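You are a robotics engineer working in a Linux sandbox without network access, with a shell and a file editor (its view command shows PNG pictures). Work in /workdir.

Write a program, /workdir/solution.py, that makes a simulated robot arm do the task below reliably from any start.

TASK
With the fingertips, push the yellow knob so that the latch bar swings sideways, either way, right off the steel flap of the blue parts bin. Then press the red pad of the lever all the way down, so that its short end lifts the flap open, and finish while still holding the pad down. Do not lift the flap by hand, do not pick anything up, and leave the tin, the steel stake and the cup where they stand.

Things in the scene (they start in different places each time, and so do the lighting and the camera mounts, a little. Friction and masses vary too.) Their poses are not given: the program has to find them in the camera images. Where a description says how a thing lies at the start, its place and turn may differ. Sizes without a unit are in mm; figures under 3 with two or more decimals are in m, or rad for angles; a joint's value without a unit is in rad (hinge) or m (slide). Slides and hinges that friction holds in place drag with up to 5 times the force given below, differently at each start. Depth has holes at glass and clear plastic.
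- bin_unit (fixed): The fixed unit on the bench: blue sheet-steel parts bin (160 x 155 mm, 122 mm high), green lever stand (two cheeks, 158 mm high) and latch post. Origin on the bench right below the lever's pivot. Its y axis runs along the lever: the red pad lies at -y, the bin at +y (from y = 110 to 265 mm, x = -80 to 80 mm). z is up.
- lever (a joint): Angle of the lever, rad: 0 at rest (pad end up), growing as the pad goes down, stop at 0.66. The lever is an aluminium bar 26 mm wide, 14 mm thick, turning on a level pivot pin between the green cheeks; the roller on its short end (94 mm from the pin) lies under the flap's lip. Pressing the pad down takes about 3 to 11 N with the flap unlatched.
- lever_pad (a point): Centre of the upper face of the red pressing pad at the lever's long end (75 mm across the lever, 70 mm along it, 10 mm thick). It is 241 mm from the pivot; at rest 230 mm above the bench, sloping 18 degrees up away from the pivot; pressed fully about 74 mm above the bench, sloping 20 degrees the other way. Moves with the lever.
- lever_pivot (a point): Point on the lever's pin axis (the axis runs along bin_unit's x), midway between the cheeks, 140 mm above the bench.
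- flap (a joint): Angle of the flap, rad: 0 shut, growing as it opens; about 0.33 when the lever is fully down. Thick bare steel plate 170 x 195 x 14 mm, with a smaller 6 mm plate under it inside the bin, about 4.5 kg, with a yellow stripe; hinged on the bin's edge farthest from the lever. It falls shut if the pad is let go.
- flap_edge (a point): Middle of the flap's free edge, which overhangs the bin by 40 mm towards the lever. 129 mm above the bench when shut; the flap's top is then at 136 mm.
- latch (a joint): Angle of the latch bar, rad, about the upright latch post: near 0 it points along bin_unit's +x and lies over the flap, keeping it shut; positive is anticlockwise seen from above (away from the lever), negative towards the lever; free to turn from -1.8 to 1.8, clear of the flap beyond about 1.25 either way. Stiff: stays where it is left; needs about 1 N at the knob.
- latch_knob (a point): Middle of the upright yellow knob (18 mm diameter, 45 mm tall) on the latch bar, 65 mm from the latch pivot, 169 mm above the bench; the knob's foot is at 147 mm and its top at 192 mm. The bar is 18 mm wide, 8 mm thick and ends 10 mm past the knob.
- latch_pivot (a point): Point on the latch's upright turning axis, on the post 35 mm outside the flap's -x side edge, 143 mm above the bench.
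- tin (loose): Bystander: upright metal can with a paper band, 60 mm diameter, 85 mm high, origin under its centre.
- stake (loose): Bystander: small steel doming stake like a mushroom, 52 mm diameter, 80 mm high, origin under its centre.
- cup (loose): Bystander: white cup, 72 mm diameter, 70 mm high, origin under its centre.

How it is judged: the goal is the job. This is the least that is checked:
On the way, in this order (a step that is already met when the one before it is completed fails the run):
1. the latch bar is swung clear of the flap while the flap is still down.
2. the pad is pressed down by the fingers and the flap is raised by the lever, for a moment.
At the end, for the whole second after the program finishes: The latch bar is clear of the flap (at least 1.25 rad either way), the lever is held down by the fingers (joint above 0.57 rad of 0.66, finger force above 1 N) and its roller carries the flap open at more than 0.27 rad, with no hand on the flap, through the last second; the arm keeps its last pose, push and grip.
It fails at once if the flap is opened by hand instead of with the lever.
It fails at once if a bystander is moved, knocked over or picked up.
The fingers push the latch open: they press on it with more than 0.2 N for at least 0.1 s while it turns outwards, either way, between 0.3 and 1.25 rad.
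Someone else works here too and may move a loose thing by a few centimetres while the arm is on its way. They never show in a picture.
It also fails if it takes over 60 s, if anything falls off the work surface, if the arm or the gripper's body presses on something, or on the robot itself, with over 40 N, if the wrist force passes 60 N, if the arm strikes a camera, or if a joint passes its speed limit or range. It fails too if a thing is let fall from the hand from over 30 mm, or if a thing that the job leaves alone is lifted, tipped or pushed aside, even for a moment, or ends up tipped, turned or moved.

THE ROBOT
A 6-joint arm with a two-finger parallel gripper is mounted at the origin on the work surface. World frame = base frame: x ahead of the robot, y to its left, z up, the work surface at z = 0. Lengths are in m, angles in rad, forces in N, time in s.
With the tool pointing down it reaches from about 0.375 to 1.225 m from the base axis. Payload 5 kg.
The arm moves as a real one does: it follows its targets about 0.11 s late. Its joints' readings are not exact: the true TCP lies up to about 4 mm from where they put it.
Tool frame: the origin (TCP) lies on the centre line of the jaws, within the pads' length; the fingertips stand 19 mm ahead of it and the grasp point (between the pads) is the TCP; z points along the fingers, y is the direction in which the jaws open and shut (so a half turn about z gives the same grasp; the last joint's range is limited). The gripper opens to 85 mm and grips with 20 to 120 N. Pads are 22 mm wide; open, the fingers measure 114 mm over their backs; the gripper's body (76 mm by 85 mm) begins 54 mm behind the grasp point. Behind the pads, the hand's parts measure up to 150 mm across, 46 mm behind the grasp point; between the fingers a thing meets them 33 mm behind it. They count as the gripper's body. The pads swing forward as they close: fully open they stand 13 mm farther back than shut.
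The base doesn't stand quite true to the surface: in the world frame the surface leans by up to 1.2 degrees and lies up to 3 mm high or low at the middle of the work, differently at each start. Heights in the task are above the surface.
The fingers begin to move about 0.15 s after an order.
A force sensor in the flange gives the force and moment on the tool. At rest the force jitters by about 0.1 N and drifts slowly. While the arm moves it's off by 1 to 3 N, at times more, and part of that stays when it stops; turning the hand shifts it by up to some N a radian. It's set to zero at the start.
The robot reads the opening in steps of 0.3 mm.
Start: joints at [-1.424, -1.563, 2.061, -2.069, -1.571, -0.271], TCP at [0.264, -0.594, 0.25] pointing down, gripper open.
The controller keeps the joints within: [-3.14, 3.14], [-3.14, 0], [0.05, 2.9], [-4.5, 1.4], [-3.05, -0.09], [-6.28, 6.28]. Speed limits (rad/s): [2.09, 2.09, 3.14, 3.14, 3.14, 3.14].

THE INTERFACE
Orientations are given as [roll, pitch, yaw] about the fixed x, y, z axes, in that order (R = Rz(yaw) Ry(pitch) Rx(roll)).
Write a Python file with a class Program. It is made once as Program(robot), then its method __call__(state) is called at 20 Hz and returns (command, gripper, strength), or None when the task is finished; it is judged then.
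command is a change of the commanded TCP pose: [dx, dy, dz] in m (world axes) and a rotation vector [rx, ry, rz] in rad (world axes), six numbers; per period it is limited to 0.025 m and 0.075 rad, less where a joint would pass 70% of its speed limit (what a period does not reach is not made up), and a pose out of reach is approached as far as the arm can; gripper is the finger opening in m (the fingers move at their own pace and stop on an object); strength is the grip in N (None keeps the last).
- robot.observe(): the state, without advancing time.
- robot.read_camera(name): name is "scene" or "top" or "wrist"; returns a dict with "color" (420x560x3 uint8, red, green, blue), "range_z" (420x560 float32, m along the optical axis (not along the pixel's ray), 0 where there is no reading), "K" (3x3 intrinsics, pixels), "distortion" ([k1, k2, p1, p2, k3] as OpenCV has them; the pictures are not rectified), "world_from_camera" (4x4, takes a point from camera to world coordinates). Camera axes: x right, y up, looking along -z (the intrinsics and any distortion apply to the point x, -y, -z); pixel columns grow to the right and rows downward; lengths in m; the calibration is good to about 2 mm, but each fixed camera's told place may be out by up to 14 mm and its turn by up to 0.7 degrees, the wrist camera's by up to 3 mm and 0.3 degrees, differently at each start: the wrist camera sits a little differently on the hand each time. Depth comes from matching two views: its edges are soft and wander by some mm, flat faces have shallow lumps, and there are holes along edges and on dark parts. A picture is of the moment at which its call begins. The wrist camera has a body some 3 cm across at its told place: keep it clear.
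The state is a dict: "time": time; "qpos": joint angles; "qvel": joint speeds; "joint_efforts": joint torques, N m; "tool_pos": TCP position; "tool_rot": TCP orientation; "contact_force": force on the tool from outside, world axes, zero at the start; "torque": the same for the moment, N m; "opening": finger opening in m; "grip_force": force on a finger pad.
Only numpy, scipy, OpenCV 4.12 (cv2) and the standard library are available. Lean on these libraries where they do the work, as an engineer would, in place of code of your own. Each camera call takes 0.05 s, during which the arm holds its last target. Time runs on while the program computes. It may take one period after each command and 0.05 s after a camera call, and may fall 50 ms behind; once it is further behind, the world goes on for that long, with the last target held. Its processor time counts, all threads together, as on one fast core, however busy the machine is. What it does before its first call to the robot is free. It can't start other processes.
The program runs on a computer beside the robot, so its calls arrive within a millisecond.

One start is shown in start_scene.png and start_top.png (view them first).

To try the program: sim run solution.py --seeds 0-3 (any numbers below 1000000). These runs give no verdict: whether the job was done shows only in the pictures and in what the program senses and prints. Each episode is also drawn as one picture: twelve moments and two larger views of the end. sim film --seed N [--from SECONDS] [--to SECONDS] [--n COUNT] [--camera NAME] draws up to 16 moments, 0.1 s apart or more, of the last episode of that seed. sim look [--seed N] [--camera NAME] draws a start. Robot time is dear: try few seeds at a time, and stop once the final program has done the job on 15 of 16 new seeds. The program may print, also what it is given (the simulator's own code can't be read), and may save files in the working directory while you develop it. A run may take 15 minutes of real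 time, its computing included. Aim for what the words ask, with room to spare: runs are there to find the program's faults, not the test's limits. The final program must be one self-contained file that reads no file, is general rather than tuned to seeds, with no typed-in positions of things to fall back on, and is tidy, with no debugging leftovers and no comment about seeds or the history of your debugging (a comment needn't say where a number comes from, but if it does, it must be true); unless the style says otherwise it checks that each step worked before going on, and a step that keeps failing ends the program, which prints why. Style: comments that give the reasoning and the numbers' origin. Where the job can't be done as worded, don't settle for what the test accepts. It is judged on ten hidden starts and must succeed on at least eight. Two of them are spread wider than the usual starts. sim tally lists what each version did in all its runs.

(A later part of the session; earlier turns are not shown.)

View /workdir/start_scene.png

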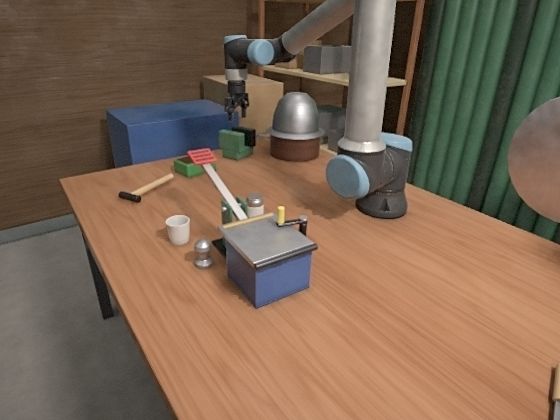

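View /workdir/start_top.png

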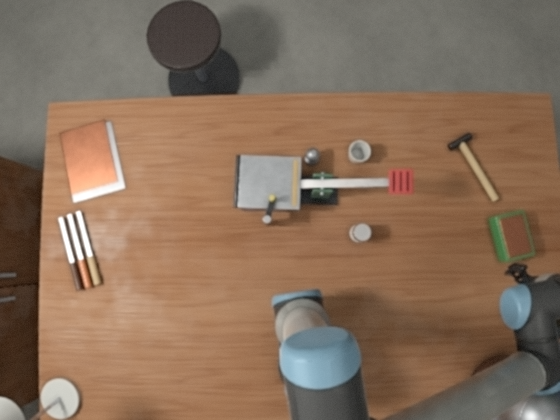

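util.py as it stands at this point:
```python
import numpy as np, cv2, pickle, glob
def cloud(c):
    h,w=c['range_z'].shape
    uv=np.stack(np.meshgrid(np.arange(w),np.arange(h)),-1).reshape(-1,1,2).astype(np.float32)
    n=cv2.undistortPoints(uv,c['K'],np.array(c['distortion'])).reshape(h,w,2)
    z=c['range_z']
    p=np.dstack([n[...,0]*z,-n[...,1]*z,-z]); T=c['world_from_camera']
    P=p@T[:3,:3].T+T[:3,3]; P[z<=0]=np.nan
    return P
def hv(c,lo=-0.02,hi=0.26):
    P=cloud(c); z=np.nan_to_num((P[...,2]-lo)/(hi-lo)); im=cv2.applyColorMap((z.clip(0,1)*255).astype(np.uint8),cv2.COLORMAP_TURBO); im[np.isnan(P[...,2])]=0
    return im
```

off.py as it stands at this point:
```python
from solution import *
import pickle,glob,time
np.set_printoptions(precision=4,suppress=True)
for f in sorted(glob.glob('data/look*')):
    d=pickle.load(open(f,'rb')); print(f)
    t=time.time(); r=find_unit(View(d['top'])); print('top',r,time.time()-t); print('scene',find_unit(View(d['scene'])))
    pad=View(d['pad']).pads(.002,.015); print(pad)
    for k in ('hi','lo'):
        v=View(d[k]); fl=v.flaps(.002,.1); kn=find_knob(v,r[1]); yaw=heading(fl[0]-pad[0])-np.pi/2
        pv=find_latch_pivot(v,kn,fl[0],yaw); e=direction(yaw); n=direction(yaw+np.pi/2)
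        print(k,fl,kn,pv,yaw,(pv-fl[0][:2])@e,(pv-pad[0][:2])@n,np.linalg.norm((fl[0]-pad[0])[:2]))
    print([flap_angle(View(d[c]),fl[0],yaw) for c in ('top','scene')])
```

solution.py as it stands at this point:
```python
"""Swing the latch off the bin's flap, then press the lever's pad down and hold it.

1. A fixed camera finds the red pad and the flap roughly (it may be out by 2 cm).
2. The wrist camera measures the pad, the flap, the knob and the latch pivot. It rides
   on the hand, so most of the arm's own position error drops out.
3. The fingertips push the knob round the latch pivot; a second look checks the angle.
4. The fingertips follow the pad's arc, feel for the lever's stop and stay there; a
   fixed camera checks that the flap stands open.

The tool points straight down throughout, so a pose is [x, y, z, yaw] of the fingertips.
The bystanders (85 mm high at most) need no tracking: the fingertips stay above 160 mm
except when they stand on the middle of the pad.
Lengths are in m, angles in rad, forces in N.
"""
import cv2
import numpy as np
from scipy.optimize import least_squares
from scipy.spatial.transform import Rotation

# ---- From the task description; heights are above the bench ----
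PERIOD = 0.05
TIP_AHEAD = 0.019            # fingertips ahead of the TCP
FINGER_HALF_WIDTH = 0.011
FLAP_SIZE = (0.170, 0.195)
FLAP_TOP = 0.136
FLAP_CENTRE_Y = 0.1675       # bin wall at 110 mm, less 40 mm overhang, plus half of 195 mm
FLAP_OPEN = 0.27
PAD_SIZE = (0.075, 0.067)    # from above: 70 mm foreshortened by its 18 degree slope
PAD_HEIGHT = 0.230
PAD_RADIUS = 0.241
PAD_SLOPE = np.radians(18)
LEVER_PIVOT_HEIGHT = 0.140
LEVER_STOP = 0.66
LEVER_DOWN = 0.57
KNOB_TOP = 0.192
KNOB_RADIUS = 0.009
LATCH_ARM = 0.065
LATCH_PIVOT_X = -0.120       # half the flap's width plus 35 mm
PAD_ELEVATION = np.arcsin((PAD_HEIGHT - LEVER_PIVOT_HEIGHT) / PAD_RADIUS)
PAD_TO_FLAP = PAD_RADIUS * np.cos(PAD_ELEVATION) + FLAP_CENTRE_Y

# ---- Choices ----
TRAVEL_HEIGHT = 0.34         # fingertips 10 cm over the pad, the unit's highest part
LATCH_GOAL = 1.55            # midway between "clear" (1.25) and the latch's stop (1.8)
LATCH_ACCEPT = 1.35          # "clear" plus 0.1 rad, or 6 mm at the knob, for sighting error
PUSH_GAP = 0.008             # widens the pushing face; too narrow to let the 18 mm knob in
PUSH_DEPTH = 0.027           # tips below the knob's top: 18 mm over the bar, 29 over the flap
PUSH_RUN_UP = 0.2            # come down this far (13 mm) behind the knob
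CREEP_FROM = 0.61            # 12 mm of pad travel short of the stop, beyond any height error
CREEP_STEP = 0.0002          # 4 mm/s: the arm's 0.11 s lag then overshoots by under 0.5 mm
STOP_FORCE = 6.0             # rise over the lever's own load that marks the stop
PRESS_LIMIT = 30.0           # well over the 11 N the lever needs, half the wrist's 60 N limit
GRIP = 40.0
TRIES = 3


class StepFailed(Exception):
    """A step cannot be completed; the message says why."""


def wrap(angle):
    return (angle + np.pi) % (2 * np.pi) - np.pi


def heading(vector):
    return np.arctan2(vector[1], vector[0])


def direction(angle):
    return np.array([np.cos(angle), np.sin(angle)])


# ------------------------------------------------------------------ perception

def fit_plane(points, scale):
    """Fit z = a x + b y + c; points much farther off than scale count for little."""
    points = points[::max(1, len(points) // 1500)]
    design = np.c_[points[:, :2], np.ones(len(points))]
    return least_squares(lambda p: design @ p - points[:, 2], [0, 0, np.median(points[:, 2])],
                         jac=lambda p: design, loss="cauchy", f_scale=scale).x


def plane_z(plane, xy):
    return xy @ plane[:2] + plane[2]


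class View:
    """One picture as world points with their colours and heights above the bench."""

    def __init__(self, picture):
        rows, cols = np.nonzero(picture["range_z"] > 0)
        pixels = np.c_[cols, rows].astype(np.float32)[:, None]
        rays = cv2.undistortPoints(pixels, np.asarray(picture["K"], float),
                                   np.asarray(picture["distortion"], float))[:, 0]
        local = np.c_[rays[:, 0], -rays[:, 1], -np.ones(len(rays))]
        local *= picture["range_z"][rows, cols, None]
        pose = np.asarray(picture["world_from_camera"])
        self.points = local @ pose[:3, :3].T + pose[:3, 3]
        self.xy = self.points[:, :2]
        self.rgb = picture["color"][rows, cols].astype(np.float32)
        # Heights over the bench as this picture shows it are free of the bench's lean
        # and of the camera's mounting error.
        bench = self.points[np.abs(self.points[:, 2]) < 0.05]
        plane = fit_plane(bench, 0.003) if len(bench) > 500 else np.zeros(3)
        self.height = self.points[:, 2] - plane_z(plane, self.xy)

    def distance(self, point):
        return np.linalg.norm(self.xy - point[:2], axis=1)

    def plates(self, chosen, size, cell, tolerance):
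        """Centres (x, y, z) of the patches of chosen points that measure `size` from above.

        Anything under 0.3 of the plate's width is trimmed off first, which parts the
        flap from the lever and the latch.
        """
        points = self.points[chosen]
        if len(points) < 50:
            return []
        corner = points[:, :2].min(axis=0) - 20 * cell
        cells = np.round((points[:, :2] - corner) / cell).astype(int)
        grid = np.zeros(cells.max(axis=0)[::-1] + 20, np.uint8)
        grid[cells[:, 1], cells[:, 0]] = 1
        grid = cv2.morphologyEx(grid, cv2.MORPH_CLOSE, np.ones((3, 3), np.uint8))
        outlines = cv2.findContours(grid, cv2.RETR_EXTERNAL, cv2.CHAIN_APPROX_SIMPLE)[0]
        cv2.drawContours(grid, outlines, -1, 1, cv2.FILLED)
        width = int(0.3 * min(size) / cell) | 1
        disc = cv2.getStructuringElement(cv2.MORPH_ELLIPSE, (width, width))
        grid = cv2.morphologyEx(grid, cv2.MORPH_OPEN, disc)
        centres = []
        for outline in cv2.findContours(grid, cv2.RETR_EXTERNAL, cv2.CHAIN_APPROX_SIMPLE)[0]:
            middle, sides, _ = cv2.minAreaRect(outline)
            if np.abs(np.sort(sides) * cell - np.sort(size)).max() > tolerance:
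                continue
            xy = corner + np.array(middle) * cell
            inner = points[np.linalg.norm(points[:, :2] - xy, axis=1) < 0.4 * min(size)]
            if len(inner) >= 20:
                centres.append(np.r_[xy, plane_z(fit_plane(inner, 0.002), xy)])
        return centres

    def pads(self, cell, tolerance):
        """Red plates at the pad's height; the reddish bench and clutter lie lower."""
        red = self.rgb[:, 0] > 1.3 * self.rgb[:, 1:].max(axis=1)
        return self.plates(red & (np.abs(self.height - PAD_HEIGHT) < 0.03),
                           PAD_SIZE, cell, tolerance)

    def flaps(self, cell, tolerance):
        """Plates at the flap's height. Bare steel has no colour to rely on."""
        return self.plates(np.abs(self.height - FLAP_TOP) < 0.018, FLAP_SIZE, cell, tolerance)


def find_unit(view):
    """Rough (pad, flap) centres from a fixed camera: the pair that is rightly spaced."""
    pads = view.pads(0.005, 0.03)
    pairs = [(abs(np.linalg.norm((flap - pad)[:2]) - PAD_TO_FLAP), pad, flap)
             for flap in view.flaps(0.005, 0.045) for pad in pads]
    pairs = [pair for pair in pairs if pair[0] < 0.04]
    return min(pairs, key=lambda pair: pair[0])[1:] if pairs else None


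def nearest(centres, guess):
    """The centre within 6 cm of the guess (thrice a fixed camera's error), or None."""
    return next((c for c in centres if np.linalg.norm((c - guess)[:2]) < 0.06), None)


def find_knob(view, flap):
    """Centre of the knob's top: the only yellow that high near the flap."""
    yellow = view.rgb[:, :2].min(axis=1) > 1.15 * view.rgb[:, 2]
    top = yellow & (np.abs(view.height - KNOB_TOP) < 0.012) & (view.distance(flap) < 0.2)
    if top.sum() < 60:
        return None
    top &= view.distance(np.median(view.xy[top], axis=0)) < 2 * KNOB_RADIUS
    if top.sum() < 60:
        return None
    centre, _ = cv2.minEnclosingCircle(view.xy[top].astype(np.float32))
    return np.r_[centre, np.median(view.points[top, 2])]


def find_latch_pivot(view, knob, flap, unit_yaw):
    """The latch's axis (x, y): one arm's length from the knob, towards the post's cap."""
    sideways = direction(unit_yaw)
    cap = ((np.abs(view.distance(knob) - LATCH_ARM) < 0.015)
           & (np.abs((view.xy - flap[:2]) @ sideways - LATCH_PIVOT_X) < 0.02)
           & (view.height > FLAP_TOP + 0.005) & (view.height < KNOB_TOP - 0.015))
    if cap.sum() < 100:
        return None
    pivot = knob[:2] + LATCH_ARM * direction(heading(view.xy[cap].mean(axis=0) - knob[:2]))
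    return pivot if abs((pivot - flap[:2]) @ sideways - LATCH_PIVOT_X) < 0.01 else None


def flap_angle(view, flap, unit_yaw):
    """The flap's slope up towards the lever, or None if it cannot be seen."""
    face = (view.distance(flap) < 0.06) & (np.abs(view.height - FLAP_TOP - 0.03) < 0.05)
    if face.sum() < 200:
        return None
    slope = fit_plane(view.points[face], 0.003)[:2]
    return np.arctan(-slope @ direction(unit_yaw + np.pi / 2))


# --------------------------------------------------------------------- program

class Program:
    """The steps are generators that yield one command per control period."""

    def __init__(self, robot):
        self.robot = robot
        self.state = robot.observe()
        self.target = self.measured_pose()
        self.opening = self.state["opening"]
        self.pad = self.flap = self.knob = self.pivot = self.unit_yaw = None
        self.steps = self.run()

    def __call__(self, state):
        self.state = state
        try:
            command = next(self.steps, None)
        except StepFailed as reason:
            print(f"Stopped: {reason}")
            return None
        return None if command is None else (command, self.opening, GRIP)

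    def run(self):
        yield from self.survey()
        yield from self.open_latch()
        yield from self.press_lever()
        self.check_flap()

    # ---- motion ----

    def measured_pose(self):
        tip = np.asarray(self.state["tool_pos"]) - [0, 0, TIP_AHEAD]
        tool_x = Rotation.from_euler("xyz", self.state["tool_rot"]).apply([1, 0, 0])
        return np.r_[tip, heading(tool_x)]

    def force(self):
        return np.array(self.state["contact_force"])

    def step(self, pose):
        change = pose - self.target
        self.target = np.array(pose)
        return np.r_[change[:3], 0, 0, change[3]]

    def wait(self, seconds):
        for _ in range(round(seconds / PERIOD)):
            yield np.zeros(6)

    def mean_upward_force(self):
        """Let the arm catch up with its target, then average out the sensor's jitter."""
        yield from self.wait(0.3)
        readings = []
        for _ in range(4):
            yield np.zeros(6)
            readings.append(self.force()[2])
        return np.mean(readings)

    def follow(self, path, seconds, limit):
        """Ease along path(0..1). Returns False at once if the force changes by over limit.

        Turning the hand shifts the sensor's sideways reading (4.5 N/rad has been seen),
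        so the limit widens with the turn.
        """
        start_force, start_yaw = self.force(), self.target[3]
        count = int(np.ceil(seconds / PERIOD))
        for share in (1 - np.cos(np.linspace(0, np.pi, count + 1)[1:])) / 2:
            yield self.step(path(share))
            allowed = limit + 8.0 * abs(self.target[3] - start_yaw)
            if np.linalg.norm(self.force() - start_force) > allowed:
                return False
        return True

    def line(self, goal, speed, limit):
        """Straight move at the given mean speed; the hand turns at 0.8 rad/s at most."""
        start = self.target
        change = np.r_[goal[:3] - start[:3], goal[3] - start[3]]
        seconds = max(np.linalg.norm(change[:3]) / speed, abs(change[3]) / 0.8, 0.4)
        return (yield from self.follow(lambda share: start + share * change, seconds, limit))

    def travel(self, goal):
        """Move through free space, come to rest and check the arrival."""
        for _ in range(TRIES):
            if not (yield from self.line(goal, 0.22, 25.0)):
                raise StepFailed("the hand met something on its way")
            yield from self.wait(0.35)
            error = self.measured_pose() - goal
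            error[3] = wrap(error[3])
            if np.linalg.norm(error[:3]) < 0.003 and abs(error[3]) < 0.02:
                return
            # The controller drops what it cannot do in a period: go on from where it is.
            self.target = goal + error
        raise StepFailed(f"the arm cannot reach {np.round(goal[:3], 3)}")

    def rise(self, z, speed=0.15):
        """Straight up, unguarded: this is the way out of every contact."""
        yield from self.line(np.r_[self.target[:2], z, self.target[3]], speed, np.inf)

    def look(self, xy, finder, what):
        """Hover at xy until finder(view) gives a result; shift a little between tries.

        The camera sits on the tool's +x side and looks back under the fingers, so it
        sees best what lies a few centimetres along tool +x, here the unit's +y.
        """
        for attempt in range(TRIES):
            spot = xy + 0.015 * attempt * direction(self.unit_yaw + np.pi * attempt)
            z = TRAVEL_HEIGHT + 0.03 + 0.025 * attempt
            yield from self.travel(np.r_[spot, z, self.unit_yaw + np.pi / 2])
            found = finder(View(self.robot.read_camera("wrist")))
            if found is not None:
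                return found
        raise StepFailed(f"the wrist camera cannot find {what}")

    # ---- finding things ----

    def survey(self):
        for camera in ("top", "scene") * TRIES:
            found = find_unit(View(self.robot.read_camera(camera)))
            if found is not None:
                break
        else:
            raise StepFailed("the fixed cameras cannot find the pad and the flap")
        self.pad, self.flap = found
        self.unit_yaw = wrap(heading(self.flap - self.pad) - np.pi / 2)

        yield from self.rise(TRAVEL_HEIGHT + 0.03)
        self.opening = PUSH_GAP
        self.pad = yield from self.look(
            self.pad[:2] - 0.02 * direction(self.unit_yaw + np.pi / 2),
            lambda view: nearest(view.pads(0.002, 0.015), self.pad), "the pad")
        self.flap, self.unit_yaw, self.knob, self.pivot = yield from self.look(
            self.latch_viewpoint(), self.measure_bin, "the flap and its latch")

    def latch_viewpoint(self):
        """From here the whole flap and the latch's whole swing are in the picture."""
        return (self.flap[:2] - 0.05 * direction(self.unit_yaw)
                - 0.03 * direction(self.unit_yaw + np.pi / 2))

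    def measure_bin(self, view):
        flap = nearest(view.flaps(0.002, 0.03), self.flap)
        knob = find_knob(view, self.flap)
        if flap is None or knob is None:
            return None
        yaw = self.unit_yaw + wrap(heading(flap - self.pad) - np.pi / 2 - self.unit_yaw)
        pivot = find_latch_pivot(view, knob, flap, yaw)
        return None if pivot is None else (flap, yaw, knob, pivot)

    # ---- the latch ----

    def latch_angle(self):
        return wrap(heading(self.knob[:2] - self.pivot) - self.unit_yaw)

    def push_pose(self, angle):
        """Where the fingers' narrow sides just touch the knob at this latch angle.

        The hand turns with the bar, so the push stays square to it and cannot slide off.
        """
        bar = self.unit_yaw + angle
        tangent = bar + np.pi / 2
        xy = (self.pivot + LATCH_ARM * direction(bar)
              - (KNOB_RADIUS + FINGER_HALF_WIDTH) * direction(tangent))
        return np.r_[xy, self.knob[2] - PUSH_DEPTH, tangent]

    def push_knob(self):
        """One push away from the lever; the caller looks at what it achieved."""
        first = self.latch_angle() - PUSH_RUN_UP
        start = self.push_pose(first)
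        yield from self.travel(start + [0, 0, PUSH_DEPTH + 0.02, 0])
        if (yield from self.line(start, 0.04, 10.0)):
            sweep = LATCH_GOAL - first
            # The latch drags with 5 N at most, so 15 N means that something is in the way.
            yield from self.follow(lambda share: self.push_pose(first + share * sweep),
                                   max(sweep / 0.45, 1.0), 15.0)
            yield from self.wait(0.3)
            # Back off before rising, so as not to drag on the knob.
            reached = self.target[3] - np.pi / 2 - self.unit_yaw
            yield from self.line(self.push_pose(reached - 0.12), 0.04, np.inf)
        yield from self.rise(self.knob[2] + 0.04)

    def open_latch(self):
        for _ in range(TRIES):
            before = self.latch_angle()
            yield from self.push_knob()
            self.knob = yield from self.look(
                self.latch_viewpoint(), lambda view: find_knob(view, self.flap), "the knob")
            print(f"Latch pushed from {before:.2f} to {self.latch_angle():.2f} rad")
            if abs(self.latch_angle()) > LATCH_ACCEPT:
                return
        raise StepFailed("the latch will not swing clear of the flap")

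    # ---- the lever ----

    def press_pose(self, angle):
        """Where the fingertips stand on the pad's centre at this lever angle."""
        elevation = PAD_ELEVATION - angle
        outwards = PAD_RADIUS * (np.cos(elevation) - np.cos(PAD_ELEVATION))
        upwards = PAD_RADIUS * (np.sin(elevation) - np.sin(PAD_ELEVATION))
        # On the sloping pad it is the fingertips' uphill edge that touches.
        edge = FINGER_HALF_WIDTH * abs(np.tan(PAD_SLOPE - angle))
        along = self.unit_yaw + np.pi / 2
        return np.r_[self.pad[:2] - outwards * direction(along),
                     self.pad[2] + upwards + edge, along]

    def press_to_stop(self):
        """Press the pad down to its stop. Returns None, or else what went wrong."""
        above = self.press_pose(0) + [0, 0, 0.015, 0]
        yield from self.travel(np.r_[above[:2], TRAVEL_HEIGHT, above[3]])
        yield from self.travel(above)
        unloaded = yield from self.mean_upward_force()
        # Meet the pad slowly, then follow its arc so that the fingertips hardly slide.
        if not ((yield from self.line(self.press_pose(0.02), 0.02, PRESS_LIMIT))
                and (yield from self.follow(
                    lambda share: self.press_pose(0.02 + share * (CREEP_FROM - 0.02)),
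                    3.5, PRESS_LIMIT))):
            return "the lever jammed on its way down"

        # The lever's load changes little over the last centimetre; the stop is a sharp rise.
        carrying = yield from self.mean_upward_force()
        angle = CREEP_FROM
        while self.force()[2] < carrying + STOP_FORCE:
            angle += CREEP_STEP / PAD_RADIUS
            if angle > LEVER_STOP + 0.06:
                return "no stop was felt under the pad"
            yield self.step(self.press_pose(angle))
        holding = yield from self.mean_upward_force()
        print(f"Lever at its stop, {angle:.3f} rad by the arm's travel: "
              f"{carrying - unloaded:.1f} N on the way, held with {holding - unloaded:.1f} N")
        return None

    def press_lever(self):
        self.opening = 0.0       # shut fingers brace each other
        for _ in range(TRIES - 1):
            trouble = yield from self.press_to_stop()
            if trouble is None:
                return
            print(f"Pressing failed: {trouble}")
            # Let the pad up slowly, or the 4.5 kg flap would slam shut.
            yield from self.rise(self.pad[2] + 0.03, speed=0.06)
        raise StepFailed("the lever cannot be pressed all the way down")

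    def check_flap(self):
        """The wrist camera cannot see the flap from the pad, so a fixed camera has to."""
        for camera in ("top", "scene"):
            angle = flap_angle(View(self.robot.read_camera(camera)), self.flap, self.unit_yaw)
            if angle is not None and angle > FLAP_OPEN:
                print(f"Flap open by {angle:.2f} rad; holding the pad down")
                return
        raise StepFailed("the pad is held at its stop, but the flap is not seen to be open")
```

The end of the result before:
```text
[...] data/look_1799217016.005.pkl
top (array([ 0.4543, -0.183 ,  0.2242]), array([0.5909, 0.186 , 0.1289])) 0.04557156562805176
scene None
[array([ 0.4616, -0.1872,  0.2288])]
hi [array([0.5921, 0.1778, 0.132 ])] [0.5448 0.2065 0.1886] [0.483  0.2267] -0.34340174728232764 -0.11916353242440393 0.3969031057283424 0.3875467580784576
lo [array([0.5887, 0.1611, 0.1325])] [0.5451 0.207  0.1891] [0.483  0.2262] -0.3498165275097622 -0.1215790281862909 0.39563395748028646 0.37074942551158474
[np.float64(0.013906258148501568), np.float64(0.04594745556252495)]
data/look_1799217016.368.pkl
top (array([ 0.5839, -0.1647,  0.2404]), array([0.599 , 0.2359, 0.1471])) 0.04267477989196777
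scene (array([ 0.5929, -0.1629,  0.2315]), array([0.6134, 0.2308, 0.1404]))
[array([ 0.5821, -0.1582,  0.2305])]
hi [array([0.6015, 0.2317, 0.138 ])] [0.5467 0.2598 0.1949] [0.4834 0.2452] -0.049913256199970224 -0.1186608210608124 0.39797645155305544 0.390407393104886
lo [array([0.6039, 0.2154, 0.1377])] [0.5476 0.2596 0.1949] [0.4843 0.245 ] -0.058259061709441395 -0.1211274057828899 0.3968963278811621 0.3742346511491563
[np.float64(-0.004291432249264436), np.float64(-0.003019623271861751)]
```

```bash
cd /workdir; sed -i '/^LEVER_DOWN/d' solution.py; cat > dbg_tail.py <<'E'

import pickle, time
_P=Program
class Program(_P):
    log=None
    def __call__(s, st):
        if s.log is None: s.log=[]
        r=_P.__call__(s,st)
        s.log.append(np.r_[st['time'],s.target,s.measured_pose(),st['contact_force'],st['opening']])
        if r is None:
            pickle.dump((np.array(s.log),{c:s.robot.read_camera(c) for c in ('top','scene','wrist')}),open(f'/workdir/data/log_{time.time():.3f}.pkl','wb'))
        return r
E
cat solution.py dbg_tail.py > dbg.py; sim run dbg.py --seeds 3-4
```

```text
seed 3: ran (31.55 s)
  peaks (forces smoothed over 0.04 s; joint_speed as a share of its limit): {'wrist_N': 19.62, 'joint_speed': 0.33}
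  printed:
    Latch pushed from -0.27 to 1.56 rad
    Lever at its stop, 0.673 rad by the arm's travel: 6.9 N on the way, held with 19.1 N
    Flap open by 0.32 rad; holding the pad down
seed 4: ran (28.3 s)
  peaks (forces smoothed over 0.04 s; joint_speed as a share of its limit): {'wrist_N': 22.68, 'joint_speed': 0.34}
  printed:
    Latch pushed from 0.05 to 1.55 rad
    Lever at its stop, 0.642 rad by the arm's travel: 6.6 N on the way, held with 18.5 N
    Flap open by 0.33 rad; holding the pad down
seed 3 drawn, picture: /workdir/pics/film_7_3.png
seed 4 drawn, picture: /workdir/pics/film_7_4.png
2 run
```

View /workdir/pics/film_7_3.png

```bash
cd /workdir; python3 -c "
from util import *
np.set_printoptions(precision=4,suppress=True,linewidth=200)
for f in sorted(glob.glob('data/log*')):
    L,c=pickle.load(open(f,'rb')); print(f)
    for r in list(L[150:-40:5])+list(L[-40::2]): print('%.2f z %.4f %.4f yaw %.2f  F %5.1f %5.1f %5.1f  op %.4f'%(r[0],r[3],r[7],r[4],*r[9:13]))
"
```

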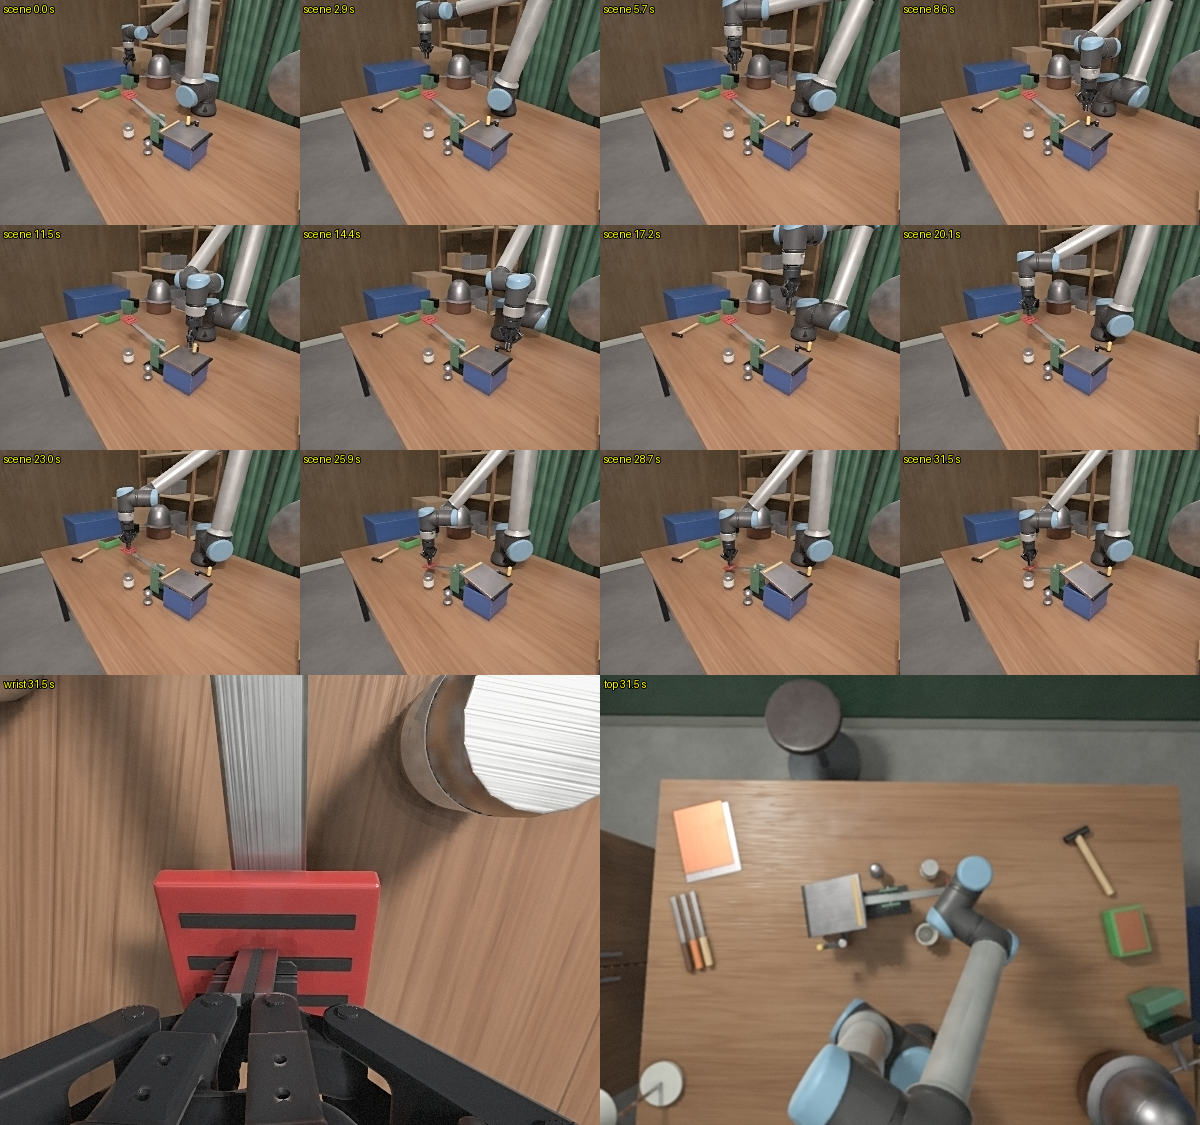

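```text
data/log_1799217232.118.pkl
7.65 z 0.2632 0.3140 yaw 1.44  F  -4.3  -3.3   1.3  op 0.0079
7.90 z 0.2086 0.2362 yaw 1.29  F  -5.3  -2.9   1.2  op 0.0079
8.15 z 0.2068 0.2073 yaw 1.28  F  -3.6  -2.1  -0.4  op 0.0079
8.40 z 0.2060 0.2068 yaw 1.28  F  -3.5  -2.1   0.0  op 0.0079
8.65 z 0.1976 0.2035 yaw 1.28  F  -3.3  -1.5   0.7  op 0.0079
8.90 z 0.1833 0.1924 yaw 1.28  F  -3.4  -2.3  -0.3  op 0.0079
9.15 z 0.1690 0.1775 yaw 1.28  F  -3.1  -2.3   0.1  op 0.0079
9.40 z 0.1606 0.1650 yaw 1.28  F  -3.9  -2.2   0.2  op 0.0079
9.65 z 0.1598 0.1600 yaw 1.29  F  -3.6  -2.1  -0.3  op 0.0079
9.90 z 0.1598 0.1598 yaw 1.32  F  -3.6  -2.3   0.5  op 0.0079
10.15 z 0.1598 0.1598 yaw 1.38  F  -3.8  -2.4  -0.5  op 0.0079
10.40 z 0.1598 0.1598 yaw 1.47  F  -3.9  -2.1  -1.0  op 0.0079
10.65 z 0.1598 0.1597 yaw 1.59  F  -5.7  -4.3  -1.2  op 0.0079
10.90 z 0.1598 0.1597 yaw 1.73  F  -4.9  -5.3  -0.5  op 0.0079
11.15 z 0.1598 0.1598 yaw 1.88  F  -3.5  -5.7  -0.4  op 0.0079
11.40 z 0.1598 0.1598 yaw 2.05  F  -3.2  -5.0  -1.4  op 0.0079
11.65 z 0.1598 0.1598 yaw 2.22  F  -1.6  -6.4  -0.8  op 0.0079
11.90 z 0.1598 0.1598 yaw 2.40  F  -0.8  -5.5   0.0  op 0.0079
12.15 z 0.1598 0.1598 yaw 2.57  F  -0.9  -5.7   0.0  op 0.0079
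12.40 z 0.1598 0.1597 yaw 2.73  F  -1.7  -8.1   0.9  op 0.0079
12.65 z 0.1598 0.1597 yaw 2.88  F  -0.4  -7.8  -0.5  op 0.0079
12.90 z 0.1598 0.1598 yaw 3.02  F   1.3  -5.8  -1.2  op 0.0079
13.15 z 0.1598 0.1598 yaw 3.13  F   1.7  -6.0  -1.1  op 0.0079
13.40 z 0.1598 0.1598 yaw 3.21  F   0.9  -5.8  -0.1  op 0.0079
13.65 z 0.1598 0.1598 yaw 3.27  F   2.3  -4.8  -1.1  op 0.0079
13.90 z 0.1598 0.1598 yaw 3.30  F   1.3  -4.9  -1.0  op 0.0079
14.15 z 0.1598 0.1599 yaw 3.30  F   1.5  -4.7  -0.8  op 0.0079
14.40 z 0.1598 0.1598 yaw 3.28  F   1.5  -4.8  -1.0  op 0.0079
14.65 z 0.1598 0.1598 yaw 3.18  F  -0.6  -4.3  -0.2  op 0.0079
14.90 z 0.1875 0.1635 yaw 3.18  F  -1.5  -4.2  -2.8  op 0.0079
15.15 z 0.2268 0.2081 yaw 3.18  F   0.3  -2.7   2.1  op 0.0079
15.40 z 0.2335 0.2280 yaw 3.11  F  -0.6  -2.7  -1.5  op 0.0079
15.65 z 0.2524 0.2397 yaw 2.92  F   0.6  -2.5  -0.1  op 0.0079
15.90 z 0.2799 0.2623 yaw 2.65  F  -2.3  -3.1  -1.5  op 0.0079
16.15 z 0.3108 0.2917 yaw 2.34  F  -2.2  -3.2  -1.3  op 0.0079
16.40 z 0.3395 0.3223 yaw 2.05  F  -4.5  -4.3  -0.4  op 0.0079
16.65 z 0.3604 0.3484 yaw 1.84  F  -3.7  -3.5   0.3  op 0.0079
16.90 z 0.3697 0.3652 yaw 1.75  F  -3.4  -1.9  -0.7  op 0.0079
17.15 z 0.3700 0.3699 yaw 1.75  F  -2.9  -2.6  -0.5  op 0.0079
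17.45 z 0.3697 0.3700 yaw 1.75  F  -3.0  -2.3  -0.7  op 0.0079
17.70 z 0.3670 0.3690 yaw 1.75  F  -2.0  -0.8   0.5  op 0.0000
17.95 z 0.3617 0.3652 yaw 1.75  F  -4.5  -1.5  -0.5  op 0.0000
18.20 z 0.3550 0.3592 yaw 1.75  F  -2.7  -3.4  -0.3  op 0.0000
18.45 z 0.3483 0.3525 yaw 1.75  F  -3.4  -1.0   0.2  op 0.0000
18.70 z 0.3430 0.3462 yaw 1.75  F  -4.4  -1.1  -1.8  op 0.0000
18.95 z 0.3403 0.3417 yaw 1.75  F  -2.7  -2.5   0.1  op 0.0000
19.20 z 0.3400 0.3400 yaw 1.75  F  -2.8  -3.1  -0.8  op 0.0000
19.45 z 0.3371 0.3400 yaw 1.75  F  -3.5  -2.8   0.0  op 0.0000
19.70 z 0.2679 0.3150 yaw 1.75  F  -1.4  -2.4   2.1  op 0.0000
19.95 z 0.2438 0.2503 yaw 1.75  F  -4.8  -3.1  -2.6  op 0.0000
20.20 z 0.2438 0.2438 yaw 1.75  F  -3.3  -2.7  -0.1  op 0.0000
20.45 z 0.2438 0.2438 yaw 1.75  F  -3.9  -3.4  -0.1  op 0.0000
20.70 z 0.2438 0.2438 yaw 1.75  F  -3.6  -2.9   0.3  op 0.0000
20.95 z 0.2409 0.2432 yaw 1.75  F  -3.0  -2.8   0.5  op 0.0000
21.20 z 0.2340 0.2385 yaw 1.75  F  -2.5  -2.4   0.3  op 0.0000
21.45 z 0.2270 0.2311 yaw 1.75  F  -3.4  -2.4   0.4  op 0.0000
21.70 z 0.2241 0.2259 yaw 1.75  F  -6.8  -3.2   9.6  op -0.0000
21.95 z 0.2223 0.2245 yaw 1.75  F  -7.7  -4.6  10.2  op -0.0000
22.20 z 0.2171 0.2214 yaw 1.75  F  -7.3  -4.3   9.7  op -0.0000
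22.45 z 0.2087 0.2150 yaw 1.75  F  -6.7  -4.9  10.6  op -0.0000
22.70 z 0.1973 0.2054 yaw 1.75  F  -4.7  -4.8  10.7  op -0.0000
22.95 z 0.1835 0.1932 yaw 1.75  F  -2.2  -5.2  11.1  op -0.0000
23.20 z 0.1680 0.1788 yaw 1.75  F   0.5  -4.1  10.0  op 0.0000
23.45 z 0.1516 0.1630 yaw 1.75  F   2.8  -2.7   9.5  op 0.0000
23.70 z 0.1365 0.1471 yaw 1.75  F   4.2  -2.9  10.2  op 0.0000
23.95 z 0.1222 0.1322 yaw 1.75  F   6.1  -1.6  10.4  op 0.0000
24.20 z 0.1094 0.1184 yaw 1.75  F   6.0  -2.9   9.0  op 0.0000
24.45 z 0.0988 0.1063 yaw 1.75  F   5.3  -4.9   8.7  op 0.0000
24.70 z 0.0908 0.0967 yaw 1.75  F   6.5  -6.0   8.3  op 0.0000
24.95 z 0.0860 0.0899 yaw 1.75  F   5.1  -5.7   8.1  op 0.0000
25.20 z 0.0843 0.0862 yaw 1.75  F   4.9  -5.9   7.3  op 0.0000
25.45 z 0.0843 0.0855 yaw 1.75  F   5.2  -6.1   7.3  op 0.0000
25.70 z 0.0843 0.0855 yaw 1.75  F   5.0  -6.3   7.1  op 0.0000
25.95 z 0.0834 0.0851 yaw 1.75  F   5.3  -6.1   6.9  op 0.0000
26.20 z 0.0825 0.0842 yaw 1.75  F   5.2  -6.3   7.2  op 0.0000
26.45 z 0.0815 0.0833 yaw 1.75  F   5.3  -6.2   6.8  op 0.0000
26.70 z 0.0806 0.0823 yaw 1.75  F   4.9  -6.3   6.9  op 0.0000
26.95 z 0.0797 0.0814 yaw 1.75  F   5.3  -7.0   6.6  op 0.0000
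27.20 z 0.0788 0.0805 yaw 1.75  F   4.7  -7.2   6.2  op 0.0000
27.45 z 0.0779 0.0796 yaw 1.75  F   4.6  -7.0   6.2  op 0.0000
27.70 z 0.0769 0.0787 yaw 1.75  F   5.0  -7.8   6.3  op 0.0000
27.95 z 0.0760 0.0777 yaw 1.75  F   4.8  -7.6   6.1  op 0.0000
28.10 z 0.0755 0.0772 yaw 1.75  F   4.7  -7.9   6.2  op 0.0000
28.20 z 0.0751 0.0768 yaw 1.75  F   4.9  -7.7   6.1  op 0.0000
28.30 z 0.0747 0.0764 yaw 1.75  F   4.0  -7.4   6.3  op 0.0000
28.40 z 0.0744 0.0761 yaw 1.75  F   4.8  -7.8   6.2  op 0.0000
28.50 z 0.0740 0.0757 yaw 1.75  F   5.0  -7.5   6.0  op 0.0000
28.60 z 0.0737 0.0753 yaw 1.75  F   4.9  -7.8   6.2  op 0.0000
28.70 z 0.0733 0.0750 yaw 1.75  F   4.7  -7.3   6.1  op 0.0000
28.80 z 0.0729 0.0746 yaw 1.75  F   4.5  -7.7   6.5  op 0.0000
28.90 z 0.0726 0.0742 yaw 1.75  F   4.9  -7.5   6.2  op 0.0000
29.00 z 0.0722 0.0739 yaw 1.75  F   5.0  -7.6   5.8  op 0.0000
29.10 z 0.0718 0.0735 yaw 1.75  F   4.9  -7.7   6.1  op 0.0000
29.20 z 0.0715 0.0731 yaw 1.75  F   4.3  -7.7   5.7  op 0.0000
29.30 z 0.0711 0.0728 yaw 1.75  F   4.7  -7.7   6.3  op 0.0000
29.40 z 0.0707 0.0724 yaw 1.75  F   4.5  -7.5   6.4  op 0.0000
29.50 z 0.0704 0.0722 yaw 1.75  F   2.4  -7.5  11.8  op 0.0000
29.60 z 0.0704 0.0720 yaw 1.75  F   0.3  -7.1  17.0  op 0.0000
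29.70 z 0.0704 0.0720 yaw 1.75  F  -0.6  -6.9  18.8  op 0.0000
29.80 z 0.0704 0.0720 yaw 1.75  F  -1.4  -6.8  19.5  op 0.0000
29.90 z 0.0704 0.0720 yaw 1.75  F  -1.0  -6.6  19.1  op 0.0000
30.00 z 0.0704 0.0720 yaw 1.75  F  -0.8  -7.0  19.5  op 0.0000
data/log_1799217232.747.pkl
7.65 z 0.2081 0.2081 yaw 1.08  F   9.4   1.6   0.2  op 0.0079
7.90 z 0.2033 0.2071 yaw 1.08  F  10.0   2.2   0.3  op 0.0079
8.15 z 0.1907 0.1990 yaw 1.08  F   9.3   0.7   0.9  op 0.0079
8.40 z 0.1756 0.1849 yaw 1.08  F   8.6   1.9   0.1  op 0.0079
8.65 z 0.1643 0.1707 yaw 1.08  F   9.8   1.1   0.1  op 0.0079
8.90 z 0.1611 0.1622 yaw 1.08  F   9.7   1.8   0.4  op 0.0079
9.15 z 0.1611 0.1611 yaw 1.10  F   9.5   1.7   0.9  op 0.0079
9.40 z 0.1611 0.1611 yaw 1.16  F   9.0   1.7   0.1  op 0.0079
9.65 z 0.1611 0.1611 yaw 1.26  F   9.6   1.2   0.6  op 0.0079
9.90 z 0.1611 0.1611 yaw 1.38  F   5.8  -2.4   1.4  op 0.0079
10.15 z 0.1611 0.1610 yaw 1.52  F   6.6  -1.2   0.8  op 0.0079
10.40 z 0.1611 0.1610 yaw 1.68  F   6.6   0.6   0.5  op 0.0079
10.65 z 0.1611 0.1610 yaw 1.86  F   7.5  -0.9  -0.6  op 0.0079
10.90 z 0.1611 0.1610 yaw 2.03  F   7.7   0.7  -0.4  op 0.0079
11.15 z 0.1611 0.1611 yaw 2.20  F   9.8   1.3  -0.1  op 0.0079
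11.40 z 0.1611 0.1612 yaw 2.36  F   9.6   3.4  -0.8  op 0.0079
11.65 z 0.1611 0.1612 yaw 2.50  F   9.3   2.5  -0.1  op 0.0079
11.90 z 0.1611 0.1612 yaw 2.62  F   6.8   0.6   1.6  op 0.0079
12.15 z 0.1611 0.1612 yaw 2.71  F   6.6   0.4   1.7  op 0.0079
12.40 z 0.1611 0.1612 yaw 2.76  F   7.0  -0.5   1.8  op 0.0079
12.65 z 0.1611 0.1612 yaw 2.78  F   6.9  -0.0   2.2  op 0.0079
12.90 z 0.1611 0.1612 yaw 2.78  F   6.4  -0.6   2.1  op 0.0079
13.15 z 0.1611 0.1612 yaw 2.72  F   5.6   6.1   0.2  op 0.0079
13.40 z 0.1631 0.1611 yaw 2.66  F   5.3   8.4   0.0  op 0.0079
13.65 z 0.2114 0.1785 yaw 2.66  F   5.2   8.3  -2.2  op 0.0079
13.90 z 0.2292 0.2236 yaw 2.65  F   6.3   8.7   1.0  op 0.0079
14.15 z 0.2409 0.2325 yaw 2.53  F   6.8   9.2  -0.5  op 0.0079
14.40 z 0.2636 0.2488 yaw 2.30  F   8.4   6.5  -0.6  op 0.0079
14.65 z 0.2929 0.2744 yaw 2.00  F   8.2   7.4  -0.1  op 0.0079
14.90 z 0.3233 0.3047 yaw 1.70  F  10.2   6.3  -2.3  op 0.0079
15.15 z 0.3492 0.3339 yaw 1.44  F   9.8   4.8  -1.9  op 0.0079
15.40 z 0.3657 0.3566 yaw 1.27  F  10.4   1.6  -0.2  op 0.0079
15.65 z 0.3700 0.3685 yaw 1.23  F   9.7   2.6  -0.0  op 0.0079
15.90 z 0.3700 0.3700 yaw 1.23  F   9.5   2.3  -0.0  op 0.0079
16.20 z 0.3690 0.3699 yaw 1.23  F   8.8   3.5  -0.3  op 0.0079
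16.45 z 0.3651 0.3677 yaw 1.23  F   9.9   4.0   0.3  op 0.0000
16.70 z 0.3591 0.3630 yaw 1.23  F  12.0   2.4  -0.6  op 0.0000
16.95 z 0.3522 0.3566 yaw 1.23  F  10.0   3.9   1.1  op 0.0000
17.20 z 0.3460 0.3498 yaw 1.23  F  10.5   3.0   2.1  op 0.0000
17.45 z 0.3416 0.3440 yaw 1.23  F   9.4   1.2  -1.5  op 0.0000
17.70 z 0.3400 0.3407 yaw 1.23  F  10.1   2.4   0.0  op 0.0000
17.95 z 0.3400 0.3400 yaw 1.23  F   9.7   2.6   0.3  op 0.0000
18.20 z 0.3167 0.3388 yaw 1.23  F   9.9   2.1   1.8  op 0.0000
18.45 z 0.2496 0.2867 yaw 1.23  F   8.1   2.2   0.9  op 0.0000
18.70 z 0.2468 0.2476 yaw 1.23  F   8.8   2.3  -0.1  op 0.0000
18.95 z 0.2468 0.2468 yaw 1.23  F   9.4   2.2   0.7  op 0.0000
19.20 z 0.2468 0.2468 yaw 1.23  F   9.5   2.1   0.7  op 0.0000
19.45 z 0.2463 0.2468 yaw 1.23  F   9.0   2.4   0.4  op 0.0000
19.70 z 0.2414 0.2448 yaw 1.23  F   9.3   1.4   0.4  op 0.0000
19.95 z 0.2339 0.2386 yaw 1.23  F   9.5   2.6   0.1  op 0.0000
20.20 z 0.2281 0.2318 yaw 1.23  F   4.7  -0.2  10.1  op 0.0000
20.45 z 0.2268 0.2281 yaw 1.23  F   6.0  -1.3   9.9  op 0.0000
20.70 z 0.2236 0.2267 yaw 1.23  F   5.1  -1.4   9.6  op 0.0000
20.95 z 0.2171 0.2222 yaw 1.23  F   4.3  -0.7   9.6  op 0.0000
21.20 z 0.2074 0.2143 yaw 1.23  F   4.4  -1.2   9.5  op 0.0000
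21.45 z 0.1950 0.2035 yaw 1.23  F   3.9  -1.3   9.4  op 0.0000
21.70 z 0.1804 0.1901 yaw 1.23  F   2.3  -1.3   9.1  op 0.0000
21.95 z 0.1644 0.1748 yaw 1.23  F   0.9  -0.3   9.7  op 0.0000
22.20 z 0.1485 0.1584 yaw 1.23  F   3.6   1.6   8.0  op 0.0000
22.45 z 0.1336 0.1429 yaw 1.23  F   3.4   4.5   7.2  op 0.0000
22.70 z 0.1198 0.1282 yaw 1.23  F   3.8   5.2   8.2  op 0.0000
22.95 z 0.1078 0.1150 yaw 1.23  F   4.5   6.2   7.1  op 0.0000
23.20 z 0.0982 0.1039 yaw 1.23  F   4.3   6.2   7.4  op 0.0000
23.45 z 0.0915 0.0953 yaw 1.23  F   4.5   5.2   7.4  op 0.0000
23.70 z 0.0879 0.0898 yaw 1.23  F   4.3   5.3   7.0  op 0.0000
23.95 z 0.0873 0.0874 yaw 1.23  F   4.1   5.1   6.9  op 0.0000
24.20 z 0.0873 0.0872 yaw 1.23  F   3.9   4.9   6.8  op 0.0000
24.45 z 0.0869 0.0872 yaw 1.23  F   3.9   5.2   7.1  op 0.0000
24.70 z 0.0860 0.0865 yaw 1.23  F   4.4   5.4   7.1  op 0.0000
24.85 z 0.0854 0.0859 yaw 1.23  F   4.5   5.3   7.1  op 0.0000
24.95 z 0.0850 0.0856 yaw 1.23  F   4.0   4.9   6.4  op 0.0000
25.05 z 0.0847 0.0852 yaw 1.23  F   4.3   4.9   6.4  op 0.0000
25.15 z 0.0843 0.0848 yaw 1.23  F   3.8   4.9   7.0  op 0.0000
25.25 z 0.0839 0.0845 yaw 1.23  F   3.7   4.8   6.3  op 0.0000
25.35 z 0.0836 0.0841 yaw 1.23  F   4.2   5.1   6.6  op 0.0000
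25.45 z 0.0832 0.0837 yaw 1.23  F   3.8   4.8   6.6  op 0.0000
25.55 z 0.0828 0.0834 yaw 1.23  F   4.2   4.2   6.6  op 0.0000
25.65 z 0.0825 0.0830 yaw 1.23  F   4.4   4.1   6.4  op 0.0000
25.75 z 0.0821 0.0826 yaw 1.23  F   4.1   4.3   6.6  op 0.0000
25.85 z 0.0817 0.0823 yaw 1.23  F   4.5   4.5   6.8  op 0.0000
25.95 z 0.0814 0.0819 yaw 1.23  F   4.3   4.4   7.1  op 0.0000
26.05 z 0.0810 0.0815 yaw 1.23  F   4.0   4.8   6.7  op 0.0000
26.15 z 0.0806 0.0812 yaw 1.23  F   4.7   4.8   7.1  op 0.0000
26.25 z 0.0803 0.0808 yaw 1.23  F   3.2   5.3   9.8  op 0.0000
26.35 z 0.0803 0.0806 yaw 1.23  F  -0.3   6.8  16.4  op 0.0000
26.45 z 0.0803 0.0805 yaw 1.23  F  -1.9   7.1  18.8  op 0.0000
26.55 z 0.0803 0.0805 yaw 1.23  F  -2.2   7.4  19.3  op 0.0000
26.65 z 0.0803 0.0805 yaw 1.23  F  -1.9   7.4  19.3  op 0.0000
26.75 z 0.0803 0.0805 yaw 1.23  F  -2.4   7.2  19.2  op 0.0000
```

```bash
cd /workdir; python3 - <<'E'
s=open('solution.py').read()
def rep(a,b):
    global s
    assert s.count(a)==1,a
    s=s.replace(a,b)
rep("CREEP_FROM = 0.61            # 12 mm of pad travel short of the stop, beyond any height error",
    "STOP_MARGIN = 0.07           # 16 mm of pad travel, over twice the arm's and camera's 4 + 3 mm\nCREEP_FROM = LEVER_STOP - STOP_MARGIN")
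rep("angle > LEVER_STOP + 0.06","angle > LEVER_STOP + STOP_MARGIN")
rep("range(TRIES - 1)","range(TRIES)")
rep("def plates(self, chosen, size, cell, tolerance):","def plates(self, chosen, size, trim, cell, tolerance):")
rep("""        Anything under 0.3 of the plate's width is trimmed off first, which parts the
        flap from the lever and the latch.
""","""        The points are laid on a grid of `cell`-sized squares. Anything narrower than
        `trim` is cut off first, which parts a plate from the lever and the latch.
""")
rep("int(0.3 * min(size) / cell) | 1","int(trim / cell) | 1")
rep('''        """Red plates at the pad's height; the reddish bench and clutter lie lower."""
        red = self.rgb[:, 0] > 1.3 * self.rgb[:, 1:].max(axis=1)
        return self.plates(red & (np.abs(self.height - PAD_HEIGHT) < 0.03),
                           PAD_SIZE, cell, tolerance)
''','''        """Plates at the pad's height; the reddish bench and clutter lie lower.

        Colour gives the sharper outline. If glare washes the red out, shape alone has
        to do, with a wider trim to cut off the 26 mm lever.
        """
        high = np.abs(self.height - PAD_HEIGHT) < 0.03
        red = self.rgb[:, 0] > 1.3 * self.rgb[:, 1:].max(axis=1)
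        return (self.plates(high & red, PAD_SIZE, 0.02, cell, tolerance)
                or self.plates(high, PAD_SIZE, 0.045, cell, tolerance))
''')
rep("""        return self.plates(np.abs(self.height - FLAP_TOP) < 0.018, FLAP_SIZE, cell, tolerance)""",
"""        level = np.abs(self.height - FLAP_TOP) < 0.018
        return self.plates(level, FLAP_SIZE, 0.07, cell, tolerance)""")
rep("changes little over the last centimetre;","changes little near the end;")
open('solution.py','w').write(s)
E
python3 off.py; python3 - <<'E'
from solution import *
import pickle,glob
np.set_printoptions(precision=4,suppress=True)
for f in sorted(glob.glob('data/look*')):
    d=pickle.load(open(f,'rb'))
    v=View(d['scene']); print('scene',v.pads(.005,.03),v.flaps(.005,.045))
    for k in('top','scene','pad'): d[k]['color'][:]=255
    print('no colour',find_unit(View(d['top'])),find_unit(View(d['scene'])),View(d['pad']).pads(.002,.015))
for f in sorted(glob.glob('data/log*')):
    L,c=pickle.load(open(f,'rb'))
E
```

```text
data/look_1799217015.682.pkl
top (array([ 0.5499, -0.1441,  0.2326]), array([0.478 , 0.2512, 0.1373])) 0.10021495819091797
scene (array([ 0.553 , -0.1324,  0.2246]), array([0.4824, 0.2569, 0.133 ]))
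[array([ 0.5467, -0.13  ,  0.2256])]
hi [array([0.4788, 0.2509, 0.1328])] [0.4215 0.2353 0.1872] [0.3568 0.2417] 0.17627526975693963 -0.12176546911566315 0.39918315256844145 0.3869049000962987
lo [array([0.4833, 0.2348, 0.1328])] [0.4233 0.2346 0.1876] [0.3586 0.2408] 0.171896458997697 -0.12188463889745164 0.39747904828414227 0.37023775630724604
[np.float64(-0.00646513359599671), np.float64(0.009720312680447584)]
data/look_1799217016.005.pkl
top (array([ 0.4543, -0.183 ,  0.2242]), array([0.5919, 0.1855, 0.1289])) 0.04751729965209961
scene None
[array([ 0.4616, -0.1872,  0.2288])]
hi [array([0.5925, 0.1785, 0.1321])] [0.5448 0.2065 0.1886] [0.483  0.2267] -0.34383836024055525 -0.11933681409989576 0.3968510395565982 0.3883698036002363
lo [array([0.5894, 0.1621, 0.1324])] [0.5451 0.207  0.1891] [0.483  0.2262] -0.3507031239261098 -0.12192974800543538 0.39552601046905506 0.37193385480618396
[np.float64(0.011446532444607926), np.float64(0.04526384682890163)]
data/look_1799217016.368.pkl
top (array([ 0.5839, -0.1647,  0.2404]), array([0.599 , 0.2384, 0.1471])) 0.04535222053527832
scene (array([ 0.5929, -0.1629,  0.2315]), array([0.6135, 0.2309, 0.1404]))
[array([ 0.5821, -0.1582,  0.2305])]
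hi [array([0.601 , 0.2319, 0.138 ])] [0.5467 0.2598 0.1949] [0.4834 0.2452] -0.048608892547025606 -0.1181416142472346 0.39813088981972405 0.3905859589699596
lo [array([0.6038, 0.2159, 0.1378])] [0.5476 0.2596 0.1949] [0.4843 0.245 ] -0.05806175158441951 -0.12104909176150029 0.39692021981874354 0.3748097277143549
[np.float64(-0.004937276044084034), np.float64(-0.003160933286632282)]
scene [array([ 0.553 , -0.1324,  0.2246])] [array([0.4824, 0.2569, 0.133 ])]
no colour (array([ 0.5511, -0.1468,  0.2332]), array([0.478 , 0.2512, 0.1373])) (array([ 0.5562, -0.1341,  0.2246]), array([0.4824, 0.2569, 0.133 ])) [array([ 0.5467, -0.1278,  0.2251])]
scene [array([ 0.4568, -0.1912,  0.249 ])] []
no colour (array([ 0.4546, -0.1849,  0.2247]), array([0.5919, 0.1855, 0.1289])) None [array([ 0.4627, -0.1847,  0.2281])]
scene [array([ 0.5929, -0.1629,  0.2315])] [array([0.6135, 0.2309, 0.1404])]
no colour (array([ 0.5823, -0.1651,  0.2407]), array([0.599 , 0.2384, 0.1471])) (array([ 0.5956, -0.1637,  0.2314]), array([0.6135, 0.2309, 0.1404])) [array([ 0.5815, -0.1563,  0.2301])]
```

```bash
cd /workdir; python3 - <<'E'
from solution import *
from util import *
d=pickle.load(open(sorted(glob.glob('data/look*'))[1],'rb'))
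v=View(d['scene']); print(v.flaps(.005,.2)); m=v.distance(np.array([.59,.18]))<.05; print(np.percentile(v.height[m],[5,25,50,75,95]),m.sum())
cv2.imwrite('m.png',np.hstack([d['scene']['color'][...,::-1],hv(d['scene'])]))
E
```

View /workdir/m.png

```bash
cd /workdir; sim run solution.py --seeds 100-103
```

```text
[array([0.58642459, 0.16920862, 0.14867061])]
[0.13290095 0.13431128 0.13549489 0.13659827 0.16103721] 790
```

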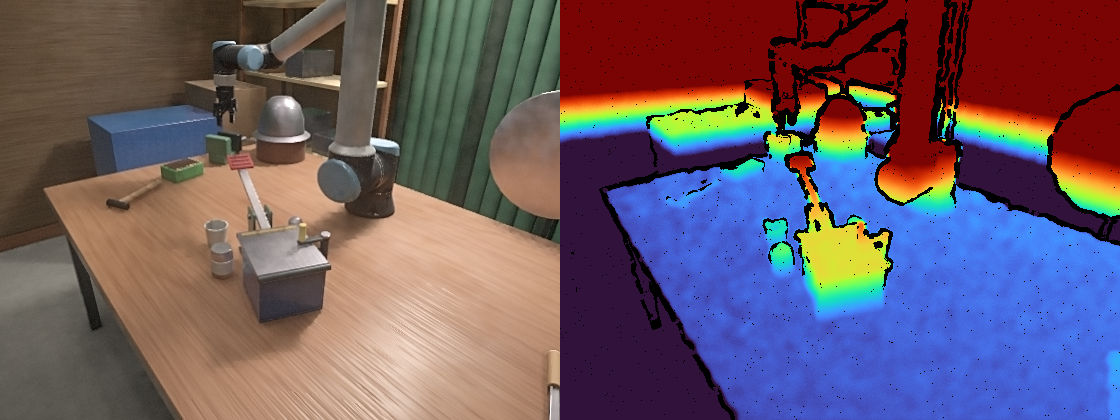

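```text
seed 100: ran (31.1 s)
  peaks (forces smoothed over 0.04 s; joint_speed as a share of its limit): {'wrist_N': 25.39, 'joint_speed': 0.34}
  printed:
    Latch pushed from 0.26 to 1.53 rad
    Lever at its stop, 0.670 rad by the arm's travel: 6.9 N on the way, held with 19.6 N
    Flap open by 0.32 rad; holding the pad down
seed 101: ran (32.55 s)
  peaks (forces smoothed over 0.04 s; joint_speed as a share of its limit): {'wrist_N': 19.84, 'joint_speed': 0.34}
  printed:
    Latch pushed from -0.14 to 1.56 rad
    Lever at its stop, 0.671 rad by the arm's travel: 6.5 N on the way, held with 18.3 N
    Flap open by 0.35 rad; holding the pad down
seed 102: ran (30.55 s)
  peaks (forces smoothed over 0.04 s; joint_speed as a share of its limit): {'wrist_N': 26.18, 'joint_speed': 0.38}
  printed:
    Latch pushed from 0.10 to 1.56 rad
    Lever at its stop, 0.655 rad by the arm's travel: 9.3 N on the way, held with 24.1 N
    Flap open by 0.28 rad; holding the pad down
seed 103: ran (31.7 s)
  peaks (forces smoothed over 0.04 s; joint_speed as a share of its limit): {'wrist_N': 21.78, 'joint_speed': 0.34}
  printed:
    Latch pushed from 0.17 to 1.52 rad
    Lever at its stop, 0.679 rad by the arm's travel: 7.3 N on the way, held with 19.9 N
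    Flap open by 0.32 rad; holding the pad down
seed 100 drawn, picture: /workdir/pics/film_11_100.png
seed 101 drawn, picture: /workdir/pics/film_11_101.png
seed 102 drawn, picture: /workdir/pics/film_11_102.png
seed 103 drawn, picture: /workdir/pics/film_11_103.png
4 run
```

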